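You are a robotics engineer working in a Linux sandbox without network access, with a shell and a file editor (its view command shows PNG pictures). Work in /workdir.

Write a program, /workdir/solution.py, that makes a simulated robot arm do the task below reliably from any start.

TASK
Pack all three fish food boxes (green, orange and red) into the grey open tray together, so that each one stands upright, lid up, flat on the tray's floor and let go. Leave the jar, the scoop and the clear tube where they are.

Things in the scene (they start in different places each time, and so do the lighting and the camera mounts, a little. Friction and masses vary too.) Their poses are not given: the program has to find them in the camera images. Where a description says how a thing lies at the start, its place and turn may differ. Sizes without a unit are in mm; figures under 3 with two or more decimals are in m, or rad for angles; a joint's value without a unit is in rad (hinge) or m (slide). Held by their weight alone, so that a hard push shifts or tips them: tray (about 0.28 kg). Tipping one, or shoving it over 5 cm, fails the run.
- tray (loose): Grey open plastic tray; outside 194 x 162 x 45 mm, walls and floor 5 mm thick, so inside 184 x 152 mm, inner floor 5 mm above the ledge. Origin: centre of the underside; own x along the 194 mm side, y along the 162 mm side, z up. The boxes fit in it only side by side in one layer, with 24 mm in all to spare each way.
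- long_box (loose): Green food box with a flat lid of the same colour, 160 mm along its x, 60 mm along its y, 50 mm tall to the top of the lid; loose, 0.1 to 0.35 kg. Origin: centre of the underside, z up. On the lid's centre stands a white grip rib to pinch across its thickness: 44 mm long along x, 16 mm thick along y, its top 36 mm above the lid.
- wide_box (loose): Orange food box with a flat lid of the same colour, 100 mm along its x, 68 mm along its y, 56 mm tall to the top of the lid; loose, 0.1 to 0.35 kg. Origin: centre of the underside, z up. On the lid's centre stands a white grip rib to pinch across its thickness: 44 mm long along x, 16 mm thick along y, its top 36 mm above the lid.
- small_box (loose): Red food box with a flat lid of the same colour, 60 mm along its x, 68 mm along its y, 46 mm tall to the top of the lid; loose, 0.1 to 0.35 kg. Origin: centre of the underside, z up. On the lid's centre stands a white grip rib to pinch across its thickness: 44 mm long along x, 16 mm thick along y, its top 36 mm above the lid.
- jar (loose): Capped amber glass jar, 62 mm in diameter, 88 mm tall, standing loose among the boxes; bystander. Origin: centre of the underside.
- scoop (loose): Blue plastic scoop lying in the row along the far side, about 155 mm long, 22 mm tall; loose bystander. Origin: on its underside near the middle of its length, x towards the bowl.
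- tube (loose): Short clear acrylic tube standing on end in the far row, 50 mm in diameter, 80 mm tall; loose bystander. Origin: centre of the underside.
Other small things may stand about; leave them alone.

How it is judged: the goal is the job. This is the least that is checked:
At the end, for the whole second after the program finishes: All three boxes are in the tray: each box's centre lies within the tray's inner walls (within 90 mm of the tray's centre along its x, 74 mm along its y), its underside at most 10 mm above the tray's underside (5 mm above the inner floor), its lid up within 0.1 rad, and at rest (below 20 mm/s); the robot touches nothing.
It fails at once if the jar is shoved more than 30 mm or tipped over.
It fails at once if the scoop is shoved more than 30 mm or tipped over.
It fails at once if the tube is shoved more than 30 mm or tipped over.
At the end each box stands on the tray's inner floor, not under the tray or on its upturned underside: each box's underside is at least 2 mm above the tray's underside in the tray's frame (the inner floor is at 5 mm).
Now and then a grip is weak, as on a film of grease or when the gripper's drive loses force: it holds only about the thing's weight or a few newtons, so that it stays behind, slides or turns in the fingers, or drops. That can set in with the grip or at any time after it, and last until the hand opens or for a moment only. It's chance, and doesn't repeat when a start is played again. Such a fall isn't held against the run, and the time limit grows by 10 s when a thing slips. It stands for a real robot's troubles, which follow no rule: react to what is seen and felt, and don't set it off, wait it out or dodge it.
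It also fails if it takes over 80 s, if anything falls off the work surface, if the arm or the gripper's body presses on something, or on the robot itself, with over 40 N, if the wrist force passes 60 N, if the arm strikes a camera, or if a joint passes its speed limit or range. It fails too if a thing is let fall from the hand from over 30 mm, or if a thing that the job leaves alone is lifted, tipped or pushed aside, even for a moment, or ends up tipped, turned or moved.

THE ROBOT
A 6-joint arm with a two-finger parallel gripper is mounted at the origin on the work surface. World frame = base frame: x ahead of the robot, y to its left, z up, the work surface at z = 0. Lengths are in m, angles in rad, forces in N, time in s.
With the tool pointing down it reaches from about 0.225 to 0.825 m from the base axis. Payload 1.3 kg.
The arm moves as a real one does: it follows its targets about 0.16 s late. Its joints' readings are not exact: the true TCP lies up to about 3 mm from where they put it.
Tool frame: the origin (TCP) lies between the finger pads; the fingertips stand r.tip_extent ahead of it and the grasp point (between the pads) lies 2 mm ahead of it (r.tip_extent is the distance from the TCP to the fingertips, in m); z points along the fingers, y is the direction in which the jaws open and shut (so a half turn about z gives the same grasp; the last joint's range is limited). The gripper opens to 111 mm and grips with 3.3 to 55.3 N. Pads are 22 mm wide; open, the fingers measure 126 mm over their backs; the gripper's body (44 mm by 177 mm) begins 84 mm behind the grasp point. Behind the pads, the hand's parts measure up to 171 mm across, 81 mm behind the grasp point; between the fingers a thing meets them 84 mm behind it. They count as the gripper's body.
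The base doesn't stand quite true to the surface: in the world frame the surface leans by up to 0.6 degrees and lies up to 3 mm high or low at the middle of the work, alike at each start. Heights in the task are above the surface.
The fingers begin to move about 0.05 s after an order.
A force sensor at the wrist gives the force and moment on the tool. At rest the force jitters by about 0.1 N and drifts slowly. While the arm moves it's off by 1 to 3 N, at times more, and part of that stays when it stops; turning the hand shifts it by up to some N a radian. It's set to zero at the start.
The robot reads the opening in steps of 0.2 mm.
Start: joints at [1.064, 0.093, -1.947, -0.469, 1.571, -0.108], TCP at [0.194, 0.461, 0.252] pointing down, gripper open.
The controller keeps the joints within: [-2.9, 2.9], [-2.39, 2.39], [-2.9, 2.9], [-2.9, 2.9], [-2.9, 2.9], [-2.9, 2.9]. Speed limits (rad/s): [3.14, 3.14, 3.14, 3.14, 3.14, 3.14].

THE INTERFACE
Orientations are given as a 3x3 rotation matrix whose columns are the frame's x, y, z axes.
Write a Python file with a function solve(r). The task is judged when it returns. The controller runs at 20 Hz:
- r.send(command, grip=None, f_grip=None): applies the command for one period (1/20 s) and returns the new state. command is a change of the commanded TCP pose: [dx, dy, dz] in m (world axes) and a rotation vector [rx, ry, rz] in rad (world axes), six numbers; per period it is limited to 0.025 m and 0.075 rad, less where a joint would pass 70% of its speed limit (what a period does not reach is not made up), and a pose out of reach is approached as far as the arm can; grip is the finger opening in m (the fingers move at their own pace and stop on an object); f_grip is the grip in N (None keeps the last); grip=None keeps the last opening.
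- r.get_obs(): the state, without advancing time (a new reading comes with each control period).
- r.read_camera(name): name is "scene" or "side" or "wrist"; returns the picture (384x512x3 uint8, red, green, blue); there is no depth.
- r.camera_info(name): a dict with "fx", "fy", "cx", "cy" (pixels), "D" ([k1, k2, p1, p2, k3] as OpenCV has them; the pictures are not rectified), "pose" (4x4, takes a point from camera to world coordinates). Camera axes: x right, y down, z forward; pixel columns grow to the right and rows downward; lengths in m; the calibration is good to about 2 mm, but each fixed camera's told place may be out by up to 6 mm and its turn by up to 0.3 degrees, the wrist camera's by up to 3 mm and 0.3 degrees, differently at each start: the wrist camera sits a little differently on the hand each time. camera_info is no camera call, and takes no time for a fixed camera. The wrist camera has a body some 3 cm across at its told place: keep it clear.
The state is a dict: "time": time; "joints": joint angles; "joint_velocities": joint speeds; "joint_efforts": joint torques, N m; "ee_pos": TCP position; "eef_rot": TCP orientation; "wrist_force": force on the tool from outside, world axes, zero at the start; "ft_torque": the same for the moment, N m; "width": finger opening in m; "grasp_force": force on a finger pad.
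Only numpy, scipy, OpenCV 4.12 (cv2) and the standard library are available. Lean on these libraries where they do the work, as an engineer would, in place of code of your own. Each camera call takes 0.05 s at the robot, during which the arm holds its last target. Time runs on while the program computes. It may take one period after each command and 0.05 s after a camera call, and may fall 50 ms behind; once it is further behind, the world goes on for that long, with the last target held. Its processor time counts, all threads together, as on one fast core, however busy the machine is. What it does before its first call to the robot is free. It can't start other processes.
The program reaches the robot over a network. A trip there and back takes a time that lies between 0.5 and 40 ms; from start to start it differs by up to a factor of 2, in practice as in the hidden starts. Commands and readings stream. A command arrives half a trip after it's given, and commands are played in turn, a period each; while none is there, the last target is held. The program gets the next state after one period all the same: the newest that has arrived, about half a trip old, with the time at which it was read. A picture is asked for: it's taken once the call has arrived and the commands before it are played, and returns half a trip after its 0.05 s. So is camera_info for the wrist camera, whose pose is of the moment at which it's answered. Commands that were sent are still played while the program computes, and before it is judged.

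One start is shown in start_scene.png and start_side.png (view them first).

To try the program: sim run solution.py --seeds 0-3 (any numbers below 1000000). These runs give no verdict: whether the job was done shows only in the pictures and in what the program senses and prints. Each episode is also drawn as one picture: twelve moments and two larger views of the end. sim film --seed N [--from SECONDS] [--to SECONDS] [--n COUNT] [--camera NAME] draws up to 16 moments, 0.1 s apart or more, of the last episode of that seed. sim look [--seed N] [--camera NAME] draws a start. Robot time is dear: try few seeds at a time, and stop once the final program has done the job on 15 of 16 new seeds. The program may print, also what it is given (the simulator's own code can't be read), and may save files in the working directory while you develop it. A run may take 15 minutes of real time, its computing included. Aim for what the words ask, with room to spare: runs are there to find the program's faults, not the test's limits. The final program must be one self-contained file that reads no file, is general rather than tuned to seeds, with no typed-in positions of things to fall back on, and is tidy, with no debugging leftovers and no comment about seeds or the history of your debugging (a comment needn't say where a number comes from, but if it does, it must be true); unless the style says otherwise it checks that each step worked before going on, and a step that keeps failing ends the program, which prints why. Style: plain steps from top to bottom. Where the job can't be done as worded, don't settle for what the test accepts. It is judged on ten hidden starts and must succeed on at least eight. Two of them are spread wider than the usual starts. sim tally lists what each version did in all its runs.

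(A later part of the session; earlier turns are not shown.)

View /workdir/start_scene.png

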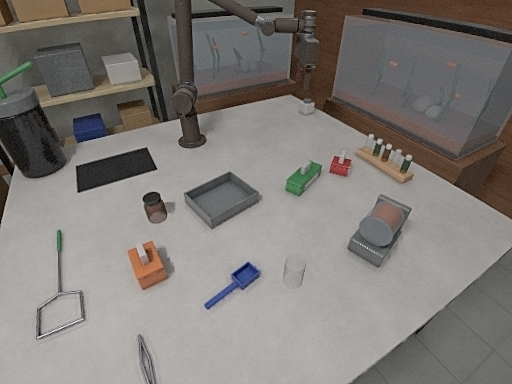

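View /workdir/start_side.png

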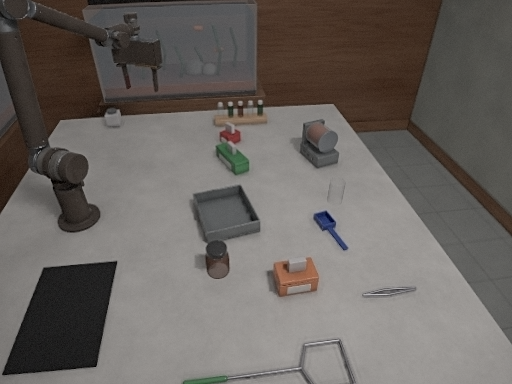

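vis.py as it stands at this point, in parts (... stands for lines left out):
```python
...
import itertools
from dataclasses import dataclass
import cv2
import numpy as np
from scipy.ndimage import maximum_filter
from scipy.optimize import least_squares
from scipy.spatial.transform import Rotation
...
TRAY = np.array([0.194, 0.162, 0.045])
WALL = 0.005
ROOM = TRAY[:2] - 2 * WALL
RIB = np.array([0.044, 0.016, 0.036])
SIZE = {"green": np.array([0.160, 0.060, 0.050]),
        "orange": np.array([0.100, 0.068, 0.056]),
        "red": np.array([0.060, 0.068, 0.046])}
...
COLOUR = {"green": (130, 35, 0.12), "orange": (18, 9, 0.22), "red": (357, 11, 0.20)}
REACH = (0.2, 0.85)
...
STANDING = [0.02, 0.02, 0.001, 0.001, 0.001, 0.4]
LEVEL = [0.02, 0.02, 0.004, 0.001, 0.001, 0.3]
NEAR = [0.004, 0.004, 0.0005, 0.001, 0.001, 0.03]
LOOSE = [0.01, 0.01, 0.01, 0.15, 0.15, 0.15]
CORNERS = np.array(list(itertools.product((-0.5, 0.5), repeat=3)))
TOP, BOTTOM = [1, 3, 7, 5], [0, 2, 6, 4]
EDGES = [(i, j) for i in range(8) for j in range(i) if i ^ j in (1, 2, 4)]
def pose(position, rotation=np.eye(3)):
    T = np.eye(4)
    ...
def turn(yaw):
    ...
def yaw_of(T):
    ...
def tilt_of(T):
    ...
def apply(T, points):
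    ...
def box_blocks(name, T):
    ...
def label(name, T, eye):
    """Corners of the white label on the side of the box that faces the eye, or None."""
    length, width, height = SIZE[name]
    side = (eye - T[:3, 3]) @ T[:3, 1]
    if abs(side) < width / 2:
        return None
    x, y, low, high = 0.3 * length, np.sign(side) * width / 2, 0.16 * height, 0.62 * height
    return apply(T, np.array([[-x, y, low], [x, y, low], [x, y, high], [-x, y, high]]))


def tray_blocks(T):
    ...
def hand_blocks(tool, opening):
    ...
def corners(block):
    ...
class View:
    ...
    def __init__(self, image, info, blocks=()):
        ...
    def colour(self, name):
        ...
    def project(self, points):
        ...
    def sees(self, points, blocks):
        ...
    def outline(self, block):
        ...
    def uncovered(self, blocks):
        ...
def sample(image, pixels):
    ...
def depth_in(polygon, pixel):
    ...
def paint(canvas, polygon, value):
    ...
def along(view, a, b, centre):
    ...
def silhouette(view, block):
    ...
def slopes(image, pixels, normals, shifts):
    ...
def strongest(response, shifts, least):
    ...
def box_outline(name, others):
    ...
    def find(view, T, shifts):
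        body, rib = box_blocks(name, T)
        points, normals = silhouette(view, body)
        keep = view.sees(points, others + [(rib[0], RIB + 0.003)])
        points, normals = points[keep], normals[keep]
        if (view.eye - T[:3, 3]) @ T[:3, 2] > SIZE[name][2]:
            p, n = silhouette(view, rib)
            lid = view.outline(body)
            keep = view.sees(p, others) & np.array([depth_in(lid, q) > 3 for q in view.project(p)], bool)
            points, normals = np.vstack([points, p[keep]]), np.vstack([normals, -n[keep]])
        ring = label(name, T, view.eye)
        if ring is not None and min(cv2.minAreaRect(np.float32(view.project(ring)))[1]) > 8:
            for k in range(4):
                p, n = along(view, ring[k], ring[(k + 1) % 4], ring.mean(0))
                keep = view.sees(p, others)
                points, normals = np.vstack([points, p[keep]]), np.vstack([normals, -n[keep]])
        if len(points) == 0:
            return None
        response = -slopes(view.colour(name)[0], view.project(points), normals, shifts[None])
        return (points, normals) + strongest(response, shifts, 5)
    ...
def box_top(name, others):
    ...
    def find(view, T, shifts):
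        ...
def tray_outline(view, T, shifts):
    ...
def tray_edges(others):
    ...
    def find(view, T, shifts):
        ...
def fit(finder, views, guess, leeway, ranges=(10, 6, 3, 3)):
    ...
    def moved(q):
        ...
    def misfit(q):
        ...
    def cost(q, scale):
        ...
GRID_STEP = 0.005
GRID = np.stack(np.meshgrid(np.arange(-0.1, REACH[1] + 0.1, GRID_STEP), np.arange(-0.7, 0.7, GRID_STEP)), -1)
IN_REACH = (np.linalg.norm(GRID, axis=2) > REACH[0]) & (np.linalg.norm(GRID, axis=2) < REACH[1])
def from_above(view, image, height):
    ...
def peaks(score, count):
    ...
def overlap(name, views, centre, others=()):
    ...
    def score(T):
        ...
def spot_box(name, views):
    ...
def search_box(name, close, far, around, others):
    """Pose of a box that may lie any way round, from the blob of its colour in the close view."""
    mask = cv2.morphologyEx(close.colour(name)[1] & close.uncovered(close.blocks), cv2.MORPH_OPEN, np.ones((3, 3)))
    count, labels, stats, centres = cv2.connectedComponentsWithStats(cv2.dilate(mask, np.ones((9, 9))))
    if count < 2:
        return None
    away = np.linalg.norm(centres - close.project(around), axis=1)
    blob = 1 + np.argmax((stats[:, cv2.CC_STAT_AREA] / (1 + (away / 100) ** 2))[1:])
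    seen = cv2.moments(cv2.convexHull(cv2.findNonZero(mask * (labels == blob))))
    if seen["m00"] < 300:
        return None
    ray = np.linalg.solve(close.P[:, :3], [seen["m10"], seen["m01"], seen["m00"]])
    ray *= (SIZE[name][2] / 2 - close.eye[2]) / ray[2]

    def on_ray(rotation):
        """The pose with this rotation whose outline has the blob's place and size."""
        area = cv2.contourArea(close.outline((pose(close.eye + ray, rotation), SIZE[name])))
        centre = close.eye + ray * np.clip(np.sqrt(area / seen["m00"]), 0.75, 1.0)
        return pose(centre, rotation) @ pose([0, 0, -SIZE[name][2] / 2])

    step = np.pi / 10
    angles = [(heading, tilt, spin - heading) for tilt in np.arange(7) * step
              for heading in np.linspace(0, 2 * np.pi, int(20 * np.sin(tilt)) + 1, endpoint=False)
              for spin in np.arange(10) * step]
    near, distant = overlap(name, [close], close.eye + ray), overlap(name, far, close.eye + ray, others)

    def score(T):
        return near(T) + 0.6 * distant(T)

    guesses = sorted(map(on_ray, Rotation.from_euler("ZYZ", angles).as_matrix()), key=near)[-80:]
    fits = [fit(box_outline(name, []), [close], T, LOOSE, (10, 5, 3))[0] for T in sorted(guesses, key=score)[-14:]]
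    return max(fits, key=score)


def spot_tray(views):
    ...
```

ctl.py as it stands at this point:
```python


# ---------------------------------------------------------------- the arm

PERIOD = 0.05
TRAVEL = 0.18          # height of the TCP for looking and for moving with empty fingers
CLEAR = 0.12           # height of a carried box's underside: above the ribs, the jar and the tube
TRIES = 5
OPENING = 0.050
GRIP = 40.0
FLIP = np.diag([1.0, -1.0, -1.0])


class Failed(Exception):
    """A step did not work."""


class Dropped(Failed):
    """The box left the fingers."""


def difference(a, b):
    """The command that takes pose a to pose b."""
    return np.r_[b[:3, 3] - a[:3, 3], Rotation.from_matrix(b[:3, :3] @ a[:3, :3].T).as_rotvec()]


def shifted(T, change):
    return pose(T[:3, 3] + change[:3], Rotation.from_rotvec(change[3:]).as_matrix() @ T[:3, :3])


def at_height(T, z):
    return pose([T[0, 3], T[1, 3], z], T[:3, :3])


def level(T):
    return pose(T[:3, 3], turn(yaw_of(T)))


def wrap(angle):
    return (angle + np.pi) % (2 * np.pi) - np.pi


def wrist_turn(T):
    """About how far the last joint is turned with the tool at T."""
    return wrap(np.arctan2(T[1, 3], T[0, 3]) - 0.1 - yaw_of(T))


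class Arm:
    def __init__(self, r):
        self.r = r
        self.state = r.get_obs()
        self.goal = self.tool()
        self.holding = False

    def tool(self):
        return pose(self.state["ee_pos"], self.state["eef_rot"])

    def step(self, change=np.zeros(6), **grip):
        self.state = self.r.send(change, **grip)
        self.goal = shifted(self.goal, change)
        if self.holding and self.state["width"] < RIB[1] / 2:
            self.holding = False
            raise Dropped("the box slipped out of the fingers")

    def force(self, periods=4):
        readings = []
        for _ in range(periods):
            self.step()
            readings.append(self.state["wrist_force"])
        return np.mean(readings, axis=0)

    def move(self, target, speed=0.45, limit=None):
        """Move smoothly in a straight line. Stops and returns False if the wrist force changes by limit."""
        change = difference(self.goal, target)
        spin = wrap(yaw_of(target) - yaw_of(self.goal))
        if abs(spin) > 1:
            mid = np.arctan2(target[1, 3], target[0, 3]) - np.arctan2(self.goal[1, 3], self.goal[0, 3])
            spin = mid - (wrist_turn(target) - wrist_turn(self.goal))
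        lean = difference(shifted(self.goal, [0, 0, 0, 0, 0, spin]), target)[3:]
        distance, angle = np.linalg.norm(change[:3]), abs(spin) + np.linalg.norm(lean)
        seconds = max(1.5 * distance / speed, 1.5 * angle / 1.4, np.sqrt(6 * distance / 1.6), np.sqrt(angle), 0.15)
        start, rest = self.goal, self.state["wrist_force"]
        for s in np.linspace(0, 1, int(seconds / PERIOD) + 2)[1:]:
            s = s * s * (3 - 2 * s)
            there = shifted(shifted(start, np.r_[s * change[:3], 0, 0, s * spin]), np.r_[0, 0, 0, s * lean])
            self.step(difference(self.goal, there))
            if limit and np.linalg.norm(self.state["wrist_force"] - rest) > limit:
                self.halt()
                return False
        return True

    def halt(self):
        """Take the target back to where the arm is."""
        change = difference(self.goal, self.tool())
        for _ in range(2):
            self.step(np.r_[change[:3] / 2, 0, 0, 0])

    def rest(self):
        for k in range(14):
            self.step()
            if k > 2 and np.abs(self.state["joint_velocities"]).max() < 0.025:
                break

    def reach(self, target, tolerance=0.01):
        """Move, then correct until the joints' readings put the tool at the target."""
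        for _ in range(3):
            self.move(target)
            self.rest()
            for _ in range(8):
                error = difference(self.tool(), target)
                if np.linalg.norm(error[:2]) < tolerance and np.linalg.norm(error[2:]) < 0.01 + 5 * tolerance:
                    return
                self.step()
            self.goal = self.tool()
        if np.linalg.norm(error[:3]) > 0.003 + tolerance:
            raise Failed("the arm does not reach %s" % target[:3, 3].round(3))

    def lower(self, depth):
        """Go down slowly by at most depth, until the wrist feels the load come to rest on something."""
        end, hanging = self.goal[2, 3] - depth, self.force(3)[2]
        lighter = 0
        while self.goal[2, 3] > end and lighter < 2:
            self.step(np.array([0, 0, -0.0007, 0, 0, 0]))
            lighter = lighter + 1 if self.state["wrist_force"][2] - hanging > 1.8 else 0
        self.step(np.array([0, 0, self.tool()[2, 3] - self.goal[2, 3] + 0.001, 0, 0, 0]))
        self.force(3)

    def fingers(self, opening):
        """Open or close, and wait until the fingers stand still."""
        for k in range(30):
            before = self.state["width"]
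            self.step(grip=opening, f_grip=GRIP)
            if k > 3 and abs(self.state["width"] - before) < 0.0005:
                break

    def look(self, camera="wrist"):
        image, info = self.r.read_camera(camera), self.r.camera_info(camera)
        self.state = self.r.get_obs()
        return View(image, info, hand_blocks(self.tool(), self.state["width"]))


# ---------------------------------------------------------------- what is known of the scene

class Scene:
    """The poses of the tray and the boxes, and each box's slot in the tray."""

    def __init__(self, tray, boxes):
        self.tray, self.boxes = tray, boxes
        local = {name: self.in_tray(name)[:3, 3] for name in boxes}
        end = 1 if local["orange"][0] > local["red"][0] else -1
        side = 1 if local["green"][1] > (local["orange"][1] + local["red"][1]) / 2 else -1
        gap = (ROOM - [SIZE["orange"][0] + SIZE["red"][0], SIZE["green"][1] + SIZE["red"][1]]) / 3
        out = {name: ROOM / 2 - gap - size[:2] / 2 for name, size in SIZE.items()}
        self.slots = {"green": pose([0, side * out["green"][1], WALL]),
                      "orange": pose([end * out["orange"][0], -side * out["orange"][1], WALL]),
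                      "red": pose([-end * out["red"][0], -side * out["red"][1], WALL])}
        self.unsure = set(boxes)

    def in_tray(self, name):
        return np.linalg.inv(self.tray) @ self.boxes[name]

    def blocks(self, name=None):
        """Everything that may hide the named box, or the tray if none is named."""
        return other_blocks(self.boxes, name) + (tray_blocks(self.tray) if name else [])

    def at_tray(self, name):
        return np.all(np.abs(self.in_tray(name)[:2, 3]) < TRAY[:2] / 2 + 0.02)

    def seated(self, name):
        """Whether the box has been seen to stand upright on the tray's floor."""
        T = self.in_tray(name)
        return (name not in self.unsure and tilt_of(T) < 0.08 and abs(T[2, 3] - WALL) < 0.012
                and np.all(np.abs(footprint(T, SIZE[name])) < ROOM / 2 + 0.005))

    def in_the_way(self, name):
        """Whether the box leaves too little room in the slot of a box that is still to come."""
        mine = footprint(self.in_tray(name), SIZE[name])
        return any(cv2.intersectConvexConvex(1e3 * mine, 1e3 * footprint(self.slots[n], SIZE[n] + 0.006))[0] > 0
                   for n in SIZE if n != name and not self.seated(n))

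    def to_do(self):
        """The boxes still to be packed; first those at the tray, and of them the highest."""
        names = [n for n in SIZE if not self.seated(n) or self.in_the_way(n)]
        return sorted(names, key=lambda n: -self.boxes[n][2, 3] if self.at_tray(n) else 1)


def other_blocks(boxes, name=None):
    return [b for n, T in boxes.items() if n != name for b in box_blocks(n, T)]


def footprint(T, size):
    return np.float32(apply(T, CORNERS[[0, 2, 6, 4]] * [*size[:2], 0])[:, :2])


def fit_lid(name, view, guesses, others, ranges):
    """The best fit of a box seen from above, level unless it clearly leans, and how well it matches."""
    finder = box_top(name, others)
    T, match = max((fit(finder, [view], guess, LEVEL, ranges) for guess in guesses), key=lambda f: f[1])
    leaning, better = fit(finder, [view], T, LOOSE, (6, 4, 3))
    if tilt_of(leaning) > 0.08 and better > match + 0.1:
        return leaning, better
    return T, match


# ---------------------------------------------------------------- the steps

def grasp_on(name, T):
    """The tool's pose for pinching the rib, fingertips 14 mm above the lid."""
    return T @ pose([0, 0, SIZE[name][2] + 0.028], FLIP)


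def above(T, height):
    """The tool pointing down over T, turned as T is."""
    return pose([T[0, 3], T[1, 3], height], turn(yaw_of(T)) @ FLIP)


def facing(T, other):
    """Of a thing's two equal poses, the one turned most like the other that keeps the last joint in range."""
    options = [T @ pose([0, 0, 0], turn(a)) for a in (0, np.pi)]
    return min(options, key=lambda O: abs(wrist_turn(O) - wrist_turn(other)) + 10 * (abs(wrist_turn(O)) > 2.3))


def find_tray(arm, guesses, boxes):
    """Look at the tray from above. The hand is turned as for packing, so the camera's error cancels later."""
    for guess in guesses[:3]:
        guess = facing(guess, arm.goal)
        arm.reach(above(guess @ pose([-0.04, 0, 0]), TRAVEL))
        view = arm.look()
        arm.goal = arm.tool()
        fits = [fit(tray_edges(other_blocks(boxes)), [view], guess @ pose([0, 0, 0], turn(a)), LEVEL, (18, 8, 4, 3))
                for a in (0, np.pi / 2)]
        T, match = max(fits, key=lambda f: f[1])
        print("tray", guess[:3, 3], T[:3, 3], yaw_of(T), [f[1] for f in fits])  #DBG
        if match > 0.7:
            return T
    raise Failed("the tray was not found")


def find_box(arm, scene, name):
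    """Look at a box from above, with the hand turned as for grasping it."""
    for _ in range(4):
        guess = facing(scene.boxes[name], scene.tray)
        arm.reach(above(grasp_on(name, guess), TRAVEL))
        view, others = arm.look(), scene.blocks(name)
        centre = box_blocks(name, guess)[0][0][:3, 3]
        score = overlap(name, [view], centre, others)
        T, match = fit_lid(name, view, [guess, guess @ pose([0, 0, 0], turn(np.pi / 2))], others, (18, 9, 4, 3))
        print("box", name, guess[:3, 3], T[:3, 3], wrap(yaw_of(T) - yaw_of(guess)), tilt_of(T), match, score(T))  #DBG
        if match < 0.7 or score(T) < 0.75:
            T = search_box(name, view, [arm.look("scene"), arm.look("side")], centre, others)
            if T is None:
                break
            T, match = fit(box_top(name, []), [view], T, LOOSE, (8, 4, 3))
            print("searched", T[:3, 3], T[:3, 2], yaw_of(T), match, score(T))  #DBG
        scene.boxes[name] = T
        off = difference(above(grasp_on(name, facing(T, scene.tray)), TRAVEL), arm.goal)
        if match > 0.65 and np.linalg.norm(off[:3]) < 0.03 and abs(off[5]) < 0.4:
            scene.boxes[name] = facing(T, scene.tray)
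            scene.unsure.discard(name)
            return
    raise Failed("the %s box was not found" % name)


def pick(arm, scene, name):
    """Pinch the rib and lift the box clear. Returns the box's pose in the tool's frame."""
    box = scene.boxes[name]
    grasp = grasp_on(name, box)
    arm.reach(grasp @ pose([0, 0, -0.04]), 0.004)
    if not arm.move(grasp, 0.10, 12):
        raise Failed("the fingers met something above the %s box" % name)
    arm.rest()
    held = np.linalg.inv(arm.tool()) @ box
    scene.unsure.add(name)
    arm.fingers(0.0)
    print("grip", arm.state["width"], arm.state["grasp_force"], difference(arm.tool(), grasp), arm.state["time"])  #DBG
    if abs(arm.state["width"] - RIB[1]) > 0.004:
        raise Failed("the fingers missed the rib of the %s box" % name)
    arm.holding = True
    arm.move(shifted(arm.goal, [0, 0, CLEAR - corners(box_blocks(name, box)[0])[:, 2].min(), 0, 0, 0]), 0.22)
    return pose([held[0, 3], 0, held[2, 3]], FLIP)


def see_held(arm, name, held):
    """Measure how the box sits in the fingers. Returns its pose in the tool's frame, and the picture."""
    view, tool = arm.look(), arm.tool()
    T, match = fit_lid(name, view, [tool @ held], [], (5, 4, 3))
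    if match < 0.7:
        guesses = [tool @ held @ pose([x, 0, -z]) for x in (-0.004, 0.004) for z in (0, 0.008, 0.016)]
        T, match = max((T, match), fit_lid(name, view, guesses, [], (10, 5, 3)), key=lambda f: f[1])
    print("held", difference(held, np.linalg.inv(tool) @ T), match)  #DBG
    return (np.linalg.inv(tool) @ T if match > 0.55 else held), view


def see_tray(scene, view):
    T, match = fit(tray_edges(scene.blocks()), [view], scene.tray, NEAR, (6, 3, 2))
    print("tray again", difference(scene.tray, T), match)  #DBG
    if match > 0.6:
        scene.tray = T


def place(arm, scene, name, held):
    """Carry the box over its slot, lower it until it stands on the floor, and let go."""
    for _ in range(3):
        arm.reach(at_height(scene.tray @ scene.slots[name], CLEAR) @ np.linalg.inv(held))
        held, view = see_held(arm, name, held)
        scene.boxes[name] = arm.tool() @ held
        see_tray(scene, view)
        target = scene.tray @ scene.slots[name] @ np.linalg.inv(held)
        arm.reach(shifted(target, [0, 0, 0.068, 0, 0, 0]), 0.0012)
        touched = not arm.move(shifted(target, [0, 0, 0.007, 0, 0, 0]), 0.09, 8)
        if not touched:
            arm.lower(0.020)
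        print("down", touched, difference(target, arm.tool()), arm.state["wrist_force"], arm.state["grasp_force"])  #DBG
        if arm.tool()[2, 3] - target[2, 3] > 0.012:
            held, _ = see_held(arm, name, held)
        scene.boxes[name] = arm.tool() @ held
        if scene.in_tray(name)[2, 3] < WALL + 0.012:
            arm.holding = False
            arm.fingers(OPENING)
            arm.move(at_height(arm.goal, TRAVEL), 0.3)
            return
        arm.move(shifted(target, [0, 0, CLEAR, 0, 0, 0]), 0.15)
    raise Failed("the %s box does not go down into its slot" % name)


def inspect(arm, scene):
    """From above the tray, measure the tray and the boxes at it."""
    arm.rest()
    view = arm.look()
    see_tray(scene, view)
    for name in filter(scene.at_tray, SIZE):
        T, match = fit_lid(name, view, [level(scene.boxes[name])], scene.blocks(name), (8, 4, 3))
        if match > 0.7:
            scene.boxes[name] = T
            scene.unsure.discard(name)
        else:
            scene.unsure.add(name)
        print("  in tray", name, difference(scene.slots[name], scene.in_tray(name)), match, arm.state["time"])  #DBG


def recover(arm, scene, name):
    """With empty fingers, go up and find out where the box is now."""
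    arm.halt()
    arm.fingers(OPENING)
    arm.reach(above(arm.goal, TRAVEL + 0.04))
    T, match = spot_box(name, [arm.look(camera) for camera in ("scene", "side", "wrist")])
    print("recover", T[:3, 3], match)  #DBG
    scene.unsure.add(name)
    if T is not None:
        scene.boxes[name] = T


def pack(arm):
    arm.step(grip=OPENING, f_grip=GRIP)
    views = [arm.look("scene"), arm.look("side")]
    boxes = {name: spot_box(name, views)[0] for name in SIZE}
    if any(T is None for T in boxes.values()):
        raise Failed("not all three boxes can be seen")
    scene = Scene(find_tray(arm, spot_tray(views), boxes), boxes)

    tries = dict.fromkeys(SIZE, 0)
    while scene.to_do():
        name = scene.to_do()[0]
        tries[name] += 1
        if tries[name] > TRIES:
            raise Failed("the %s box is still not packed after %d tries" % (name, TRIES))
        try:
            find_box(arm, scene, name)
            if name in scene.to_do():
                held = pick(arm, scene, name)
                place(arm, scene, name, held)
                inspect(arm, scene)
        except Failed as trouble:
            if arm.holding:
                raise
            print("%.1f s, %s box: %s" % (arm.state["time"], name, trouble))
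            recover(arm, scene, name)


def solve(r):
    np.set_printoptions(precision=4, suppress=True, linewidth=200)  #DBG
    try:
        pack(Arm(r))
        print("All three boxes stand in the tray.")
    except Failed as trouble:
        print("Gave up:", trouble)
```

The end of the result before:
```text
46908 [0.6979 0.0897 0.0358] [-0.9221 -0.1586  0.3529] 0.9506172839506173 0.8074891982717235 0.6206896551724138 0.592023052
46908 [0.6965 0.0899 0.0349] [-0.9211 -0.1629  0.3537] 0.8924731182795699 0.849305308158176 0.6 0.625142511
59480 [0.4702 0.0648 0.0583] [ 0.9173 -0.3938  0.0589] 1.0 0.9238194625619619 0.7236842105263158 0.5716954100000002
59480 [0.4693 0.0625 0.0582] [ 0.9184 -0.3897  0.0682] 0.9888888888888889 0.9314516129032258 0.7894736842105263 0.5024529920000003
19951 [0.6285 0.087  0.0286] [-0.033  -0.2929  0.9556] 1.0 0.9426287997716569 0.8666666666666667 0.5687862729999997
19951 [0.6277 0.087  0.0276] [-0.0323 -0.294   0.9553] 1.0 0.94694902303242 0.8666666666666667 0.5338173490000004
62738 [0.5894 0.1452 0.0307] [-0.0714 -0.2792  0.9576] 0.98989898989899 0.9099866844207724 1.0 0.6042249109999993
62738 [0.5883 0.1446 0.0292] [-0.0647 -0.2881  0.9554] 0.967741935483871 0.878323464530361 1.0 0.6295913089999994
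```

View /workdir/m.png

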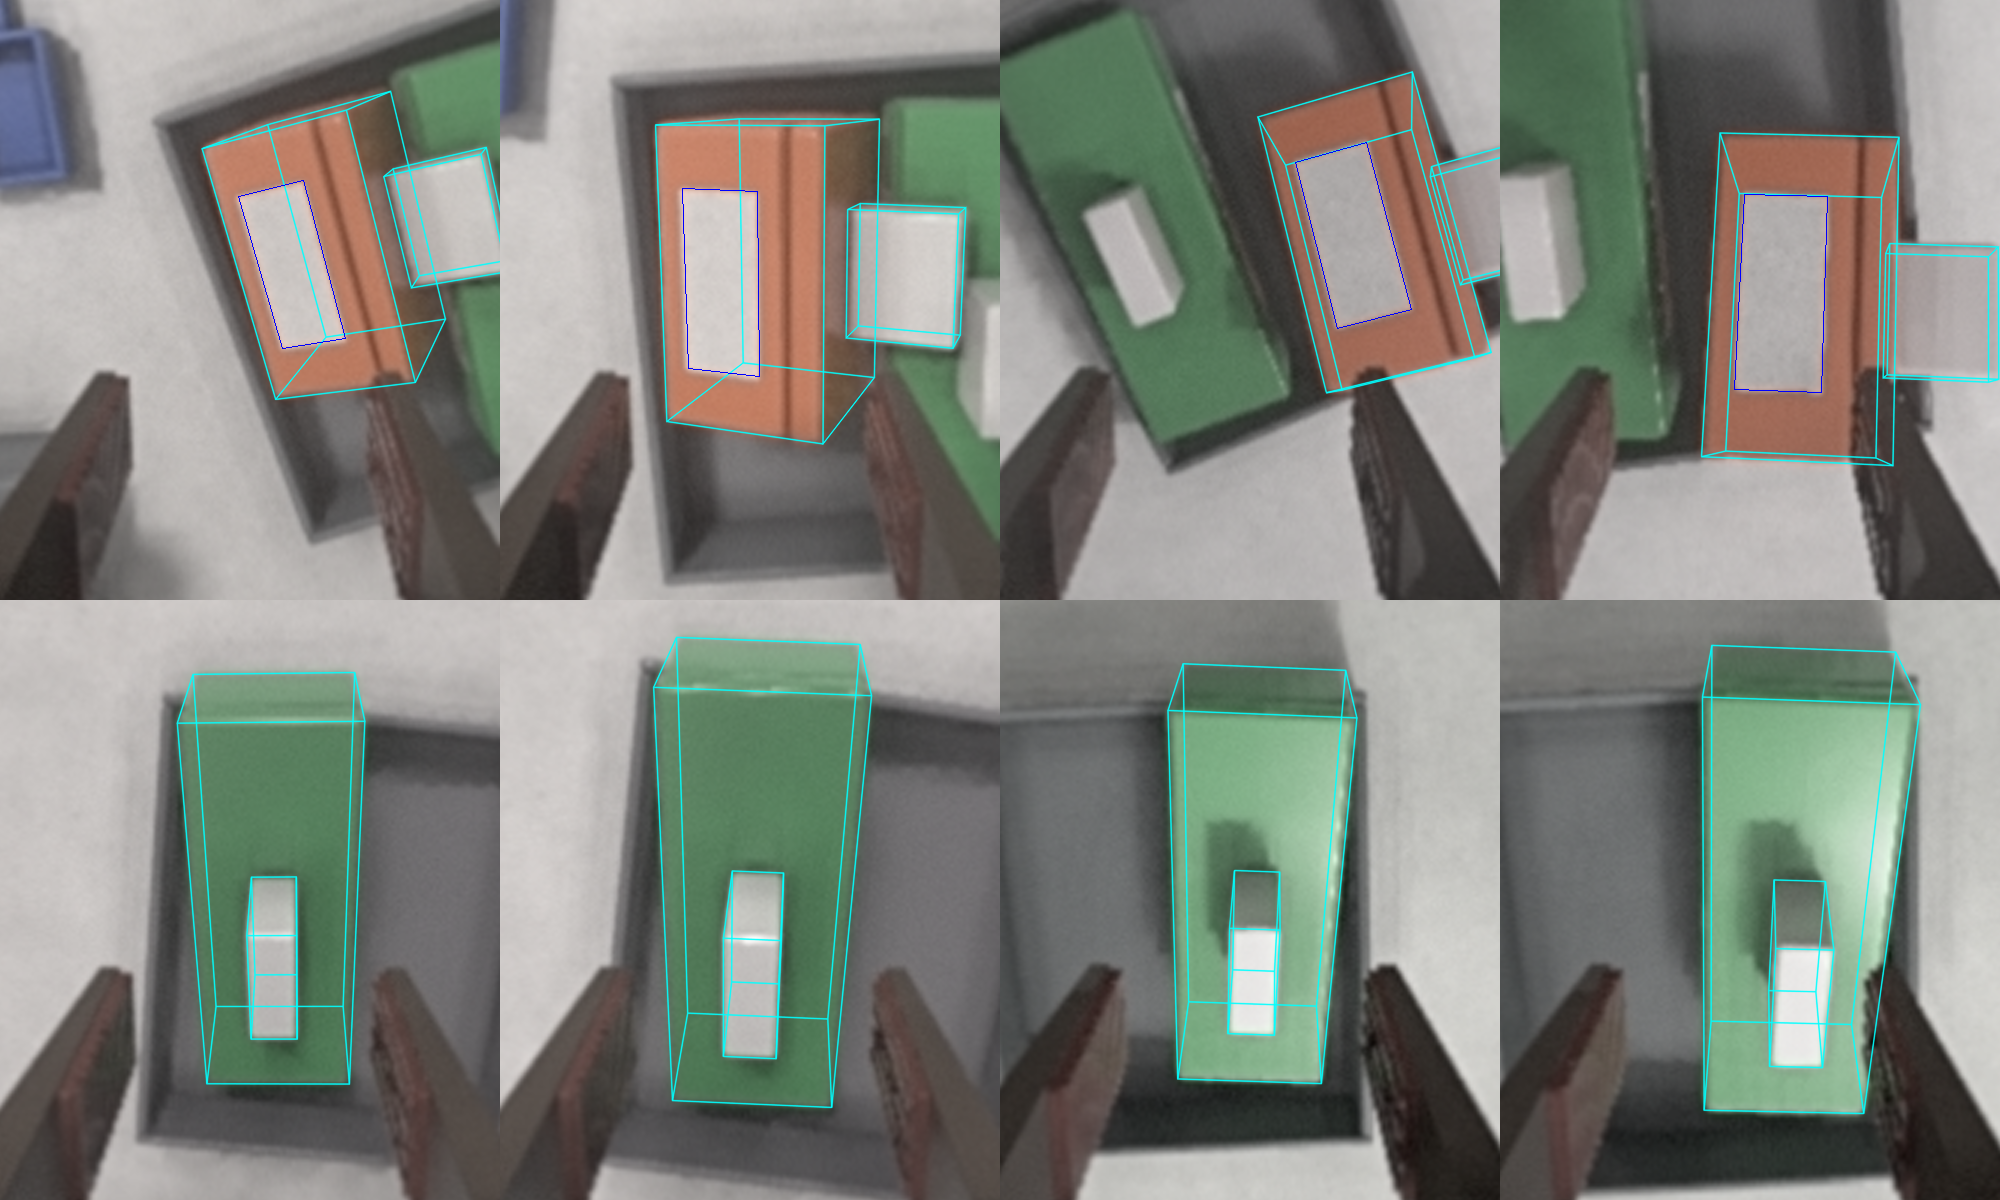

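```bash
cd /workdir; python3 - <<'E'
s=open('vis.py').read()
s=s.replace('''    fits = [fit(box_outline(name, []), [close], T, LOOSE, (10, 5, 3))[0] for T in sorted(guesses, key=score)[-14:]]
    return max(fits, key=score)''','''    fits = [fit(box_outline(name, []), [close], T, LOOSE, (10, 5, 3))[0] for T in sorted(guesses, key=score)[-14:]]
    return fit(box_outline(name, []), [close], max(fits, key=score), LOOSE, (4, 3))''')
s=s.replace('''    if count < 2:
        return None''','''    if count < 2:
        return None, 0.0''').replace('''< 300:
        return None''','''< 300:
        return None, 0.0''').replace("from the blob of its colour in the close view.","from its colour's blob in the close view, and how well it matches.")
open('vis.py','w').write(s)

s=open('ctl.py').read()
a=s.index('    def to_do(self)'); b=s.index('def other_blocks')
s=s[:a]+'''    def to_do(self):
        """The boxes still to be packed, those at the tray first."""
        names = [n for n in SIZE if not self.seated(n) or self.in_the_way(n)]
        return sorted(names, key=self.at_tray, reverse=True)


'''+s[b:]
s=s.replace('''    def in_the_way(self, name):
        """Whether the box leaves too little room in the slot of a box that is still to come."""
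        mine = footprint(self.in_tray(name), SIZE[name])
        return any(cv2.intersectConvexConvex(1e3 * mine, 1e3 * footprint(self.slots[n], SIZE[n] + 0.006))[0] > 0
                   for n in SIZE if n != name and not self.seated(n))
''','''    def crowding(self, name):
        """The other boxes that leave too little room in this box's slot."""
        slot = footprint(self.slots[name], SIZE[name] + 0.005)
        return [n for n in SIZE if n != name
                and cv2.intersectConvexConvex(1e3 * slot, 1e3 * footprint(self.in_tray(n), SIZE[n]))[0] > 0]
''').replace('''        names = [n for n in SIZE if not self.seated(n) or self.in_the_way(n)]
        return sorted(names, key=self.at_tray, reverse=True)''','''        loose = [n for n in SIZE if not self.seated(n)]
        names = [n for n in SIZE if n in loose or any(n in self.crowding(other) for other in loose)]
        return sorted(names, key=self.at_tray, reverse=True)''')
s=s.replace("        self.tray, self.boxes = tray, boxes\n","        self.tray, self.boxes, self.homes = tray, boxes, dict(boxes)\n")
s=s.replace('''"""The poses of the tray and the boxes, and each box's slot in the tray."""''','''"""The poses of the tray and the boxes, where each box stood at first, and its slot in the tray."""''')
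s=s.replace("CORNERS[[0, 2, 6, 4]]","CORNERS[BOTTOM]")
s=s.replace("TRIES = 5\n","TRIES = 6\nTIPPED = 0.45          # a box that leans more than this is stood up before it is packed\n")
a=s.index('def grasp_on(')
s=s[:a]+'''def above(T, height):
    """The tool pointing down over T, turned as T is."""
    return pose([T[0, 3], T[1, 3], height], turn(yaw_of(T)) @ FLIP)


def both_ways(T):
    return [T, T @ pose([0, 0, 0], turn(np.pi))]


def facing(T, other):
    """T or T turned half round: the one turned most like the other that keeps the last joint in range."""
    return min(both_ways(T), key=lambda O: abs(wrist_turn(O) - wrist_turn(other)) + 10 * (abs(wrist_turn(O)) > 2.3))


def grasp_on(scene, name):
    """The tool's pose for pinching a box's rib."""
    T, lid = scene.boxes[name], SIZE[name][2]
    if tilt_of(T) < TIPPED:
        return facing(T @ pose([0, 0, lid + 0.028], FLIP), scene.tray)
    # A tipped box is pinched across the rib's more level axis, the hand leaning a little as the rib does.
    jaws = min(T[:3, 0], T[:3, 1], key=lambda axis: abs(axis[2]))
    up = np.array([0, 0, 1]) - jaws[2] * jaws
    lean = Rotation.align_vectors(T[:3, 2], up)[0].as_rotvec()
    back = Rotation.from_rotvec(lean * min(1, 0.3 / np.linalg.norm(lean))).apply(up / np.linalg.norm(up))
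    place = apply(T, np.array([0, 0, lid + 0.023])) + 0.003 * back
    return facing(pose(place, np.column_stack([np.cross(back, jaws), jaws, -back])), scene.tray)


def over_tray(tray):
    """Where to look at the tray from. The hand is turned as for packing, so the camera's error cancels."""
    return above(tray @ pose([-0.04, 0, 0]), TRAVEL)


def find_tray(arm, guesses, boxes):
    for guess in guesses[:3]:
        guess = facing(guess, arm.goal)
        arm.reach(over_tray(guess))
        view = arm.look()
        arm.goal = arm.tool()
        fits = [fit(tray_edges(other_blocks(boxes)), [view], guess @ pose([0, 0, 0], turn(a)), LEVEL, (18, 8, 4, 3))
                for a in (0, np.pi / 2)]
        T, match = max(fits, key=lambda f: f[1])
        print("tray", guess[:3, 3], T[:3, 3], yaw_of(T), [f[1] for f in fits])  #DBG
        if match > 0.8:
            return facing(T, guess)
    raise Failed("the tray was not found")


def find_box(arm, scene, name):
    """Look at a box from above, with the hand turned as for grasping it."""
    for _ in range(3):
        arm.reach(above(grasp_on(scene, name), TRAVEL))
        view, others, guess = arm.look(), scene.blocks(name), scene.boxes[name]
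        centre = box_blocks(name, guess)[0][0][:3, 3]
        T, match = fit_lid(name, view, [level(guess) @ pose([0, 0, 0], turn(a)) for a in (0, np.pi / 2)],
                           others, (18, 9, 4, 3))
        print("box", name, guess[:3, 3], T[:3, 3], wrap(yaw_of(T) - yaw_of(guess)), tilt_of(T), match, overlap(name, [view], centre, others)(T))  #DBG
        if tilt_of(T) > 0.08 or match + overlap(name, [view], centre, others)(T) < 1.6:
            T, match = search_box(name, view, [arm.look("scene"), arm.look("side")], centre, others)
            if T is None:
                break
            print("searched", T[:3, 3], T[:3, 2], yaw_of(T), match)  #DBG
        scene.boxes[name] = T
        off = difference(above(grasp_on(scene, name), TRAVEL), arm.goal)
        if match > 0.7 and np.linalg.norm(off[:3]) < 0.04 and np.linalg.norm(off[3:]) < 0.4:
            scene.unsure.discard(name)
            return
    raise Failed("it was not found")


def pick(arm, scene, name):
    """Pinch the rib and lift the box clear. Returns the box's pose in the tool's frame."""
    box, grasp = scene.boxes[name], grasp_on(scene, name)
    if tilt_of(box) > 2.1:
        raise Failed("it lies upside down")
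    thickness = np.abs(grasp[:3, 1] @ box[:3, :3]) @ RIB
    arm.step(grip=max(OPENING, thickness + 0.024))
    arm.reach(grasp @ pose([0, 0, -0.04]), 0.004)
    if not arm.move(grasp, 0.10, 10) and np.linalg.norm(difference(arm.tool(), grasp)[:3]) > 0.008:
        raise Failed("the fingers met something on the way to its rib")
    arm.rest()
    offset = (np.linalg.inv(arm.tool()) @ box)[:3, 3]
    scene.unsure.add(name)
    arm.fingers(0.0)
    print("grip", arm.state["width"], arm.state["grasp_force"], difference(arm.tool(), grasp), arm.state["time"])  #DBG
    if abs(arm.state["width"] - thickness) > 0.005:
        raise Failed("the fingers missed its rib")
    arm.holding = True
    arm.move(shifted(arm.goal, [0, 0, CLEAR - lowest(name, box), 0, 0, 0]), 0.22)
    if tilt_of(box) < TIPPED:
        return pose(offset * [1, 0, 1], FLIP)
    return np.linalg.inv(grasp) @ box


def see_held(arm, name, held):
    """Measure how the box sits in the fingers. Returns its pose in the tool's frame, and the picture."""
    view, tool = arm.look(), arm.tool()
    T, match = fit_lid(name, view, [tool @ held], [], (5, 4, 3))
    if match < 0.72:
        # It may have slid down, or swung about the pads.
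        guesses = [tool @ pose([0, 0, slide], Rotation.from_euler("y", swing).as_matrix()) @ held
                   for slide in (0, 0.007, 0.014) for swing in (0, -0.1, 0.1, -0.25, 0.25)]
        score = overlap(name, [view], T[:3, 3] + [0, 0, 0.03])
        fits = [fit(box_top(name, []), [view], guess, LOOSE, (10, 5, 3)) for guess in sorted(guesses, key=score)[-5:]]
        T, match = max(fits + [(T, match + 0.05)], key=lambda f: f[1])
    print("held", difference(held, np.linalg.inv(tool) @ T), match)  #DBG
    return (np.linalg.inv(tool) @ T if match > 0.6 else held), view


def see_tray(scene, view):
    finder = tray_edges(scene.blocks())
    T, match = fit(finder, [view], scene.tray, NEAR, (6, 3, 2))
    if match < 0.7:
        T, match = max((T, match + 0.1), fit(finder, [view], scene.tray, STANDING, (20, 10, 4, 2)), key=lambda f: f[1])
    print("tray again", difference(scene.tray, T), match)  #DBG
    if match > 0.7:
        scene.tray = T


def let_go(arm):
    arm.holding = False
    arm.fingers(arm.state["width"] + OPENING - RIB[1])
    arm.move(at_height(arm.goal, TRAVEL), 0.3)


def place(arm, scene, name, held):
    """Carry the box over its slot, lower it until it stands on the floor, and let go."""
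    for _ in range(2):
        arm.reach(at_height(scene.tray @ scene.slots[name], CLEAR) @ np.linalg.inv(held))
        held, view = see_held(arm, name, held)
        scene.boxes[name] = arm.tool() @ held
        see_tray(scene, view)
        target = scene.tray @ scene.slots[name] @ np.linalg.inv(held)
        arm.reach(shifted(target, [0, 0, 0.068, 0, 0, 0]), 0.0012)
        if arm.move(shifted(target, [0, 0, 0.005, 0, 0, 0]), 0.09, 8):
            arm.lower(0.018)
        print("down", difference(target, arm.tool()), arm.state["wrist_force"], arm.state["grasp_force"])  #DBG
        if arm.tool()[2, 3] - target[2, 3] > 0.010:
            held, _ = see_held(arm, name, held)
        scene.boxes[name] = arm.tool() @ held
        if scene.in_tray(name)[2, 3] < WALL + 0.012:
            let_go(arm)
            return
        arm.move(shifted(target, [0, 0, CLEAR, 0, 0, 0]), 0.15)
    stand_aside(arm, scene, name, held)
    raise Failed("it did not go down into its slot")


def stand_aside(arm, scene, name, held):
    """Stand the held box upright where it first stood. Beyond a hand's lean of 0.8 rad it settles by its weight."""
    options = []
    for home in both_ways(scene.homes[name]):
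        tool = home @ np.linalg.inv(held)
        excess = max(np.arccos(-tool[2, 2]) - 0.8, 0)
        axis = np.cross(tool[:3, 2], [0, 0, -1])
        box = shifted(home, np.r_[0, 0, 0, excess * axis / max(np.linalg.norm(axis), 1e-9)])
        box[:2, 3] += home[:2, 3] - box_blocks(name, box)[0][0][:2, 3]
        box[2, 3] -= lowest(name, box)
        options.append(box @ np.linalg.inv(held))
    target = min(options, key=lambda T: abs(np.hypot(*(T[:2, 3] - 0.25 * T[:2, 2])) - 0.5) + (abs(wrist_turn(T)) > 2.6))
    arm.move(at_height(arm.goal, CLEAR + 0.095))
    arm.reach(at_height(target, CLEAR + 0.095))
    if arm.move(shifted(target, [0, 0, 0.020, 0, 0, 0]), 0.15, 8):
        arm.lower(0.045)
    print("aside", difference(target, arm.tool()), arm.state["wrist_force"], arm.state["joints"], arm.state["time"])  #DBG
    scene.boxes[name] = scene.homes[name]
    let_go(arm)


def inspect(arm, scene):
    """From above the tray, measure the tray and the boxes at it."""
    arm.rest()
    view = arm.look()
    see_tray(scene, view)
    for name in filter(scene.at_tray, SIZE):
        T, match = fit_lid(name, view, [level(scene.boxes[name])], scene.blocks(name), (8, 4, 3))
        if match > 0.72:
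            scene.boxes[name] = T
            scene.unsure.discard(name)
        else:
            scene.unsure.add(name)
        print("  in tray", name, difference(scene.slots[name], scene.in_tray(name)), match, arm.state["time"])  #DBG


def recover(arm, scene, name):
    """With empty fingers, go up and find out where the box is now, and whether it has shifted the others."""
    arm.halt()
    arm.fingers(max(OPENING, arm.state["width"] + 0.02) if arm.state["grasp_force"] > 5 else OPENING)
    arm.move(at_height(arm.goal, TRAVEL + 0.03), 0.3)
    arm.reach(above(arm.goal, TRAVEL + 0.03))
    T, match = spot_box(name, [arm.look(camera) for camera in ("scene", "side", "wrist")])
    if T is not None:
        print("recover", T[:3, 3], match)  #DBG
        scene.boxes[name] = T
    if np.all(np.abs(scene.in_tray(name)[:2, 3]) < TRAY[:2] / 2 + 0.06):
        arm.reach(over_tray(scene.tray))
        inspect(arm, scene)
    scene.unsure.add(name)


def pack(arm):
    arm.step(grip=OPENING, f_grip=GRIP)
    views = [arm.look("scene"), arm.look("side")]
    boxes = {name: spot_box(name, views)[0] for name in SIZE}
    if any(T is None for T in boxes.values()):
        raise Failed("not all three boxes can be seen")
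    scene = Scene(find_tray(arm, spot_tray(views), boxes), boxes)

    name, tries = None, dict.fromkeys(SIZE, 0)
    while scene.to_do():
        if name not in scene.to_do() or not scene.at_tray(name):
            name = scene.to_do()[0]
        tries[name] += 1
        if tries[name] > TRIES:
            raise Failed("the %s box is still not packed after %d tries" % (name, TRIES))
        try:
            find_box(arm, scene, name)
            if tries[name] == 1:
                scene.homes[name] = level(scene.boxes[name])
            if name not in scene.to_do():
                continue
            tipped = tilt_of(scene.boxes[name]) >= TIPPED
            held = pick(arm, scene, name)
            if tipped or scene.crowding(name):
                stand_aside(arm, scene, name, held)
            else:
                place(arm, scene, name, held)
                inspect(arm, scene)
        except Failed as trouble:
            if arm.holding:
                raise
            print("%.1f s, %s box: %s" % (arm.state["time"], name, trouble))
            recover(arm, scene, name)


def solve(r):
    np.set_printoptions(precision=4, suppress=True, linewidth=200)  #DBG
    try:
        pack(Arm(r))
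        print("All three boxes stand in the tray.")
    except Failed as trouble:
        print("Gave up:", trouble)
'''
s=s.replace('''def footprint(''','''def lowest(name, T):
    return min(corners(block)[:, 2].min() for block in box_blocks(name, T))


def footprint(''')
s=s.replace("the box slipped out of the fingers","it slipped out of the fingers")
s=s.replace('''        arm.reach(above(grasp_on(scene, name), TRAVEL))
''','''        arm.step(grip=OPENING)
        arm.reach(above(grasp_on(scene, name), TRAVEL))
''')
open('ctl.py','w').write(s)
E
cat vis.py ctl.py inject.py wrap.py > dev.py; sim run dev.py --seeds 14-15 > o.txt; grep -v "drawn" o.txt | sed 's/np.float64//g' | cut -c1-170
```

```text
seed 14: stopped at 80.00 s: out of time (80.0 s, 4.17 s of it while the program computed)
  peaks (forces smoothed over 0.04 s; joint_speed as a share of its limit): {'wrist_N': 28.82, 'joint_speed': 0.65}
  printed:
    tray [ 0.629   0.108  -0.0021] [0.6373 0.1061 0.0024] -1.35557892296129 [(1.0), (0.6875)]
    box green [ 0.3828 -0.2102 -0.0005] [ 0.3851 -0.2123 -0.0015] -0.03710738777659728 0.00012996547209419163 1.0 0.9652996845425867
    grip 0.01584 39.991925954818726 [-0.0001  0.      0.0002  0.0017  0.0013 -0.0018] 7.9417
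    held [ 0.0002 -0.0001 -0.0008  0.0001  0.0001  0.0005] 0.859375
    tray again [ 0.0007 -0.0006  0.0002  0.0001 -0.     -0.0003] 1.0
    down [ 0.0014  0.     -0.0025  0.0012 -0.0039  0.0082] [-1.5236 -0.31    3.2362] 40.001864433288574
    tray again [-0.0002  0.0002  0.0007  0.0001  0.     -0.0024] 1.0
      in tray green [ 0.0004  0.0024 -0.0013  0.0002 -0.0001  0.0067] 1.0 15.2417
    box orange [ 0.5933 -0.3999 -0.001 ] [ 0.5955 -0.4035 -0.0025] -0.026140242477197706 1.8545170106149025e-05 1.0 0.9138461538461539
    grip 0.01584 39.965561628341675 [-0.0003 -0.0002  0.0001  0.0004  0.0023 -0.001 ] 19.7417
    INJECT orange [0, (0.025900621290297098)]
    28.7 s, orange box: staged
    recover [0.676  0.0838 0.0012] 0.4473631447338982
    tray again [-0.0013  0.0005  0.0004  0.0001 -0.      0.0027] 0.8607594936708861
      in tray green [ 0.0005 -0.0028 -0.0038  0.0002 -0.0002 -0.0737] 0.9111111111111111 31.75
      in tray orange [-0.0037 -0.0002 -0.0076 -0.0006 -0.0001  3.0418] 0.49019607843137253 31.75
    box orange [0.676  0.0838 0.0012] [0.6898 0.0825 0.009 ] 0.005211059585908284 0.00011282046244613077 0.5061728395061729 0.7121609798775154
    searched [0.6968 0.0857 0.0346] [-0.9267 -0.1293  0.353 ] 1.6951404420436722 0.8152173913043478
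    box orange [0.6968 0.0857 0.0346] [0.6897 0.0815 0.0266] -0.016273870101569443 0.08616317143782365 0.4857142857142857 0.7343063624769732
    searched [0.6951 0.0793 0.0377] [-0.9289 -0.1174  0.3513] 1.6964263021548662 0.8380952380952381
    38.2 s, orange box: the fingers met something on the way to its rib
    recover [0.6733 0.0825 0.0002] 0.43879066222900726
    tray again [ 0.0002 -0.0008  0.0001  0.     -0.     -0.0013] 0.9620253164556962
      in tray green [-0.0014 -0.002  -0.0032  0.0001 -0.0001 -0.0822] 0.9270833333333334 42.7917
      in tray orange [-0.0039 -0.0031 -0.0087 -0.0005  0.0001  3.0539] 0.5660377358490566 42.7917
    box orange [0.6733 0.0825 0.0002] [0.6977 0.0875 0.0154] -0.0013980117303193929 0.17785383453411038 0.5609756097560976 0.7097168822090179
    searched [0.6974 0.0854 0.0334] [-0.9265 -0.1432  0.348 ] 1.7044355435802951 0.7849462365591398
    box orange [0.6974 0.0854 0.0334] [0.6891 0.0823 0.025 ] -0.014207157324856556 0.09527946923367156 0.47619047619047616 0.7269110542767832
    searched [0.7032 0.08   0.0407] [-0.9782 -0.134   0.1585] 1.7098222519212798 0.7311827956989247
    49.9 s, orange box: the fingers met something on the way to its rib
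    recover [0.6714 0.0845 0.001 ] 0.43670424723038365
    tray again [-0.0012  0.0019 -0.0001 -0.     -0.     -0.0052] 0.8481012658227848
      in tray green [-0.0011 -0.0085 -0.0034  0.0001 -0.0001  0.0017] 0.9139784946236559 54.65
      in tray orange [-0.0043 -0.0037 -0.0077 -0.0005 -0.      3.061 ] 0.45794392523364486 54.65
    box orange [0.6714 0.0845 0.001 ] [0.696  0.0918 0.0141] -0.0061395384109044215 0.20249138338990666 0.573170731707317 0.6726210350584307
    searched [0.6954 0.0855 0.036 ] [-0.9285 -0.1256  0.3496] 1.7016747388176938 0.8913043478260869
    box orange [0.6954 0.0855 0.036 ] [0.6869 0.0845 0.0235] -0.01643274664180394 0.10160309177753717 0.48623853211009177 0.7213904439526103
    searched [0.6937 0.0813 0.0379] [-0.9304 -0.1285  0.3432] 1.7056794042423271 0.8878504672897196
    60.9 s, orange box: the fingers met something on the way to its rib
    recover [0.6765 0.0841 0.0009] 0.4536850876405194
    tray again [0.0001 0.0003 0.0002 0.     0.     0.0038] 0.84375
      in tray green [-0.0011 -0.0082 -0.003   0.0001 -0.0001 -0.0024] 0.925531914893617 65.4917
      in tray orange [-0.0025  0.001  -0.0081 -0.0005  0.0001  3.0432] 0.4594594594594595 65.4917
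    box orange [0.6765 0.0841 0.0009] [0.6924 0.0936 0.0145] -0.004779131192596431 0.15502217000222077 0.5853658536585366 0.6607258587167855
    searched [0.7013 0.0869 0.0365] [-0.9426 -0.1203  0.3116] 1.6907226252445995 0.9340659340659341
    box orange [0.7013 0.0869 0.0365] [0.6917 0.0833 0.0256] -0.018548930390729357 0.08667637207358495 0.48623853211009177 0.7270464963981663
    searched [0.6991 0.0815 0.0386] [-0.9407 -0.1171  0.3185] 1.6916788874435507 0.8130841121495327
    grip 0.043725 53.61054485209024 [ 0.0022  0.0002 -0.0069 -0.0025  0.0132 -0.0095] 72.8167
    aside [-0.0033 -0.0032  0.0036 -0.0299 -0.0007  0.004 ] [-0.0329  1.1219  3.7877] [-0.5015  0.9502 -1.6852 -1.5995  0.9019 -2.3354] 79.6167
    data/run_46908.pkl weak: []
seed 15: ran (64.64 s, 1.72 s of it while the program computed)
  peaks (forces smoothed over 0.04 s; joint_speed as a share of its limit): {'wrist_N': 6.51, 'joint_speed': 0.65}
  printed:
    tray [ 0.4645  0.1028 -0.001 ] [0.466  0.1005 0.0055] 1.3001902715295084 [(1.0), (0.6875)]
    box green [0.3629 0.3154 0.0002] [0.3622 0.3144 0.0017] -0.04383656343077513 0.000176578177532649 1.0 0.9581960983025082
    grip 0.01584 39.805201292037964 [-0.0013 -0.0001  0.0003 -0.0002  0.0026  0.0006] 6.25
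    held [ 0.0006 -0.0031 -0.0017  0.      0.0001  0.0016] 0.9516129032258065
    tray again [-0.0005 -0.0019 -0.0002  0.0001 -0.     -0.0007] 0.7758620689655172
    down [ 0.0025  0.0014 -0.0033  0.0014 -0.0066  0.0003] [0.826  0.1214 4.6047] 39.78931367397308
    tray again [ 0.0001 -0.0006  0.0005  0.     -0.0001 -0.0016] 0.9047619047619048
      in tray green [ 0.002  -0.0008 -0.0024  0.0002  0.0001  0.0005] 1.0 13.4
    box orange [ 0.5574 -0.3406 -0.0006] [ 0.5577 -0.3441 -0.0007] 0.0007533911593498033 4.8528428894475125e-05 0.9875 0.9109808102345416
    grip 0.01584 40.000630617141724 [-0.0008 -0.001   0.0001 -0.0024  0.0015  0.0003] 17.775
    INJECT orange [0.0097 0.0347]
    22.7 s, orange box: staged
    recover [ 0.4825  0.061  -0.0002] 0.3989358014622353
    tray again [ 0.0021  0.0011  0.0001 -0.     -0.      0.0137] 0.8536585365853658
      in tray green [-0.0004  0.0027 -0.0033  0.0001  0.0001 -0.057 ] 0.967032967032967 25.4833
      in tray orange [ 0.0009  0.01   -0.0111  0.0002  0.0001 -0.1047] 0.45 25.4833
    box orange [ 0.4825  0.061  -0.0002] [ 0.4982  0.0403 -0.016 ] -0.057257947728022174 0.3005411793292276 0.6865671641791045 0.606338028169014
    searched [0.4706 0.0599 0.0599] [ 0.9225 -0.3826  0.0516] 1.1537400375212763 0.9574468085106383
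    box orange [0.4706 0.0599 0.0599] [0.4706 0.0599 0.0599] 0.0 0.0 0.0 0.24068913098555866
    searched [0.4752 0.0644 0.0632] [ 0.9237 -0.3805  0.0436] 1.1610546992622002 0.9107142857142857
    grip 0.043725 39.94504272937775 [-0.0009 -0.001   0.0001  0.0011  0.0032 -0.0009] 31.8417
    aside [ 0.0016  0.0008  0.0029  0.0021 -0.0104  0.0013] [-0.4675 -0.5116  3.804 ] [-0.7296  0.9205 -1.9644 -2.0601  1.9215 -0.3498] 37.8917
    box orange [ 0.5577 -0.3441 -0.0007] [ 0.557  -0.3472 -0.0009] -0.03288983254223243 4.4523771981532485e-05 1.0 0.9218861209964413
    grip 0.01584 40.00004768371582 [-0.0009 -0.0012  0.0001 -0.003   0.0019  0.0001] 44.2917
    held [ 0.0001 -0.003  -0.0001 -0.     -0.      0.0031] 0.9310344827586207
    tray again [ 0.0007 -0.0005  0.0002 -0.      0.0001  0.0064] 1.0
    down [ 0.0021 -0.0003 -0.0046  0.0019 -0.0068 -0.    ] [-0.3986 -0.0873  6.7232] 40.03382921218872
    tray again [ 0.0008  0.0002  0.0005 -0.0001  0.      0.002 ] 1.0
      in tray green [ 0.      0.0037 -0.0032 -0.     -0.0001 -0.0621] 0.8545454545454545 52.2917
      in tray orange [ 0.0003 -0.0019 -0.0025  0.0001  0.     -0.0008] 0.9642857142857143 52.2917
    box red [ 0.575  -0.2118  0.0002] [ 0.5769 -0.2097 -0.0012] 0.1317101493507673 0.00017914687727764014 0.9830508474576272 0.8398073836276083
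    grip 0.01584 39.962974190711975 [ 0.0001  0.0014 -0.0001  0.0032 -0.001   0.0003] 56.2583
    held [-0.0021 -0.0032 -0.0011  0.      0.      0.0065] 0.9
    tray again [-0.0007  0.0001 -0.0001 -0.     -0.     -0.0064] 0.8974358974358975
    down [ 0.0014 -0.0006 -0.0047  0.0003 -0.0045 -0.0017] [0.2708 0.2053 3.3004] 39.964218735694885
    tray again [0.0005 0.0002 0.0001 0.     0.     0.0057] 1.0
      in tray green [ 0.0003  0.0025  0.0003  0.0001 -0.0001 -0.0671] 0.7678571428571429 63.1583
      in tray orange [-0.0003 -0.0016 -0.0038  0.0001 -0.0001 -0.0048] 0.7666666666666667 63.1583
      in tray red [-0.0003 -0.0022 -0.0045  0.0001 -0.0001  0.0059] 0.9836065573770492 63.1583
    All three boxes stand in the tray.
    data/run_59480.pkl weak: []
2 run
```

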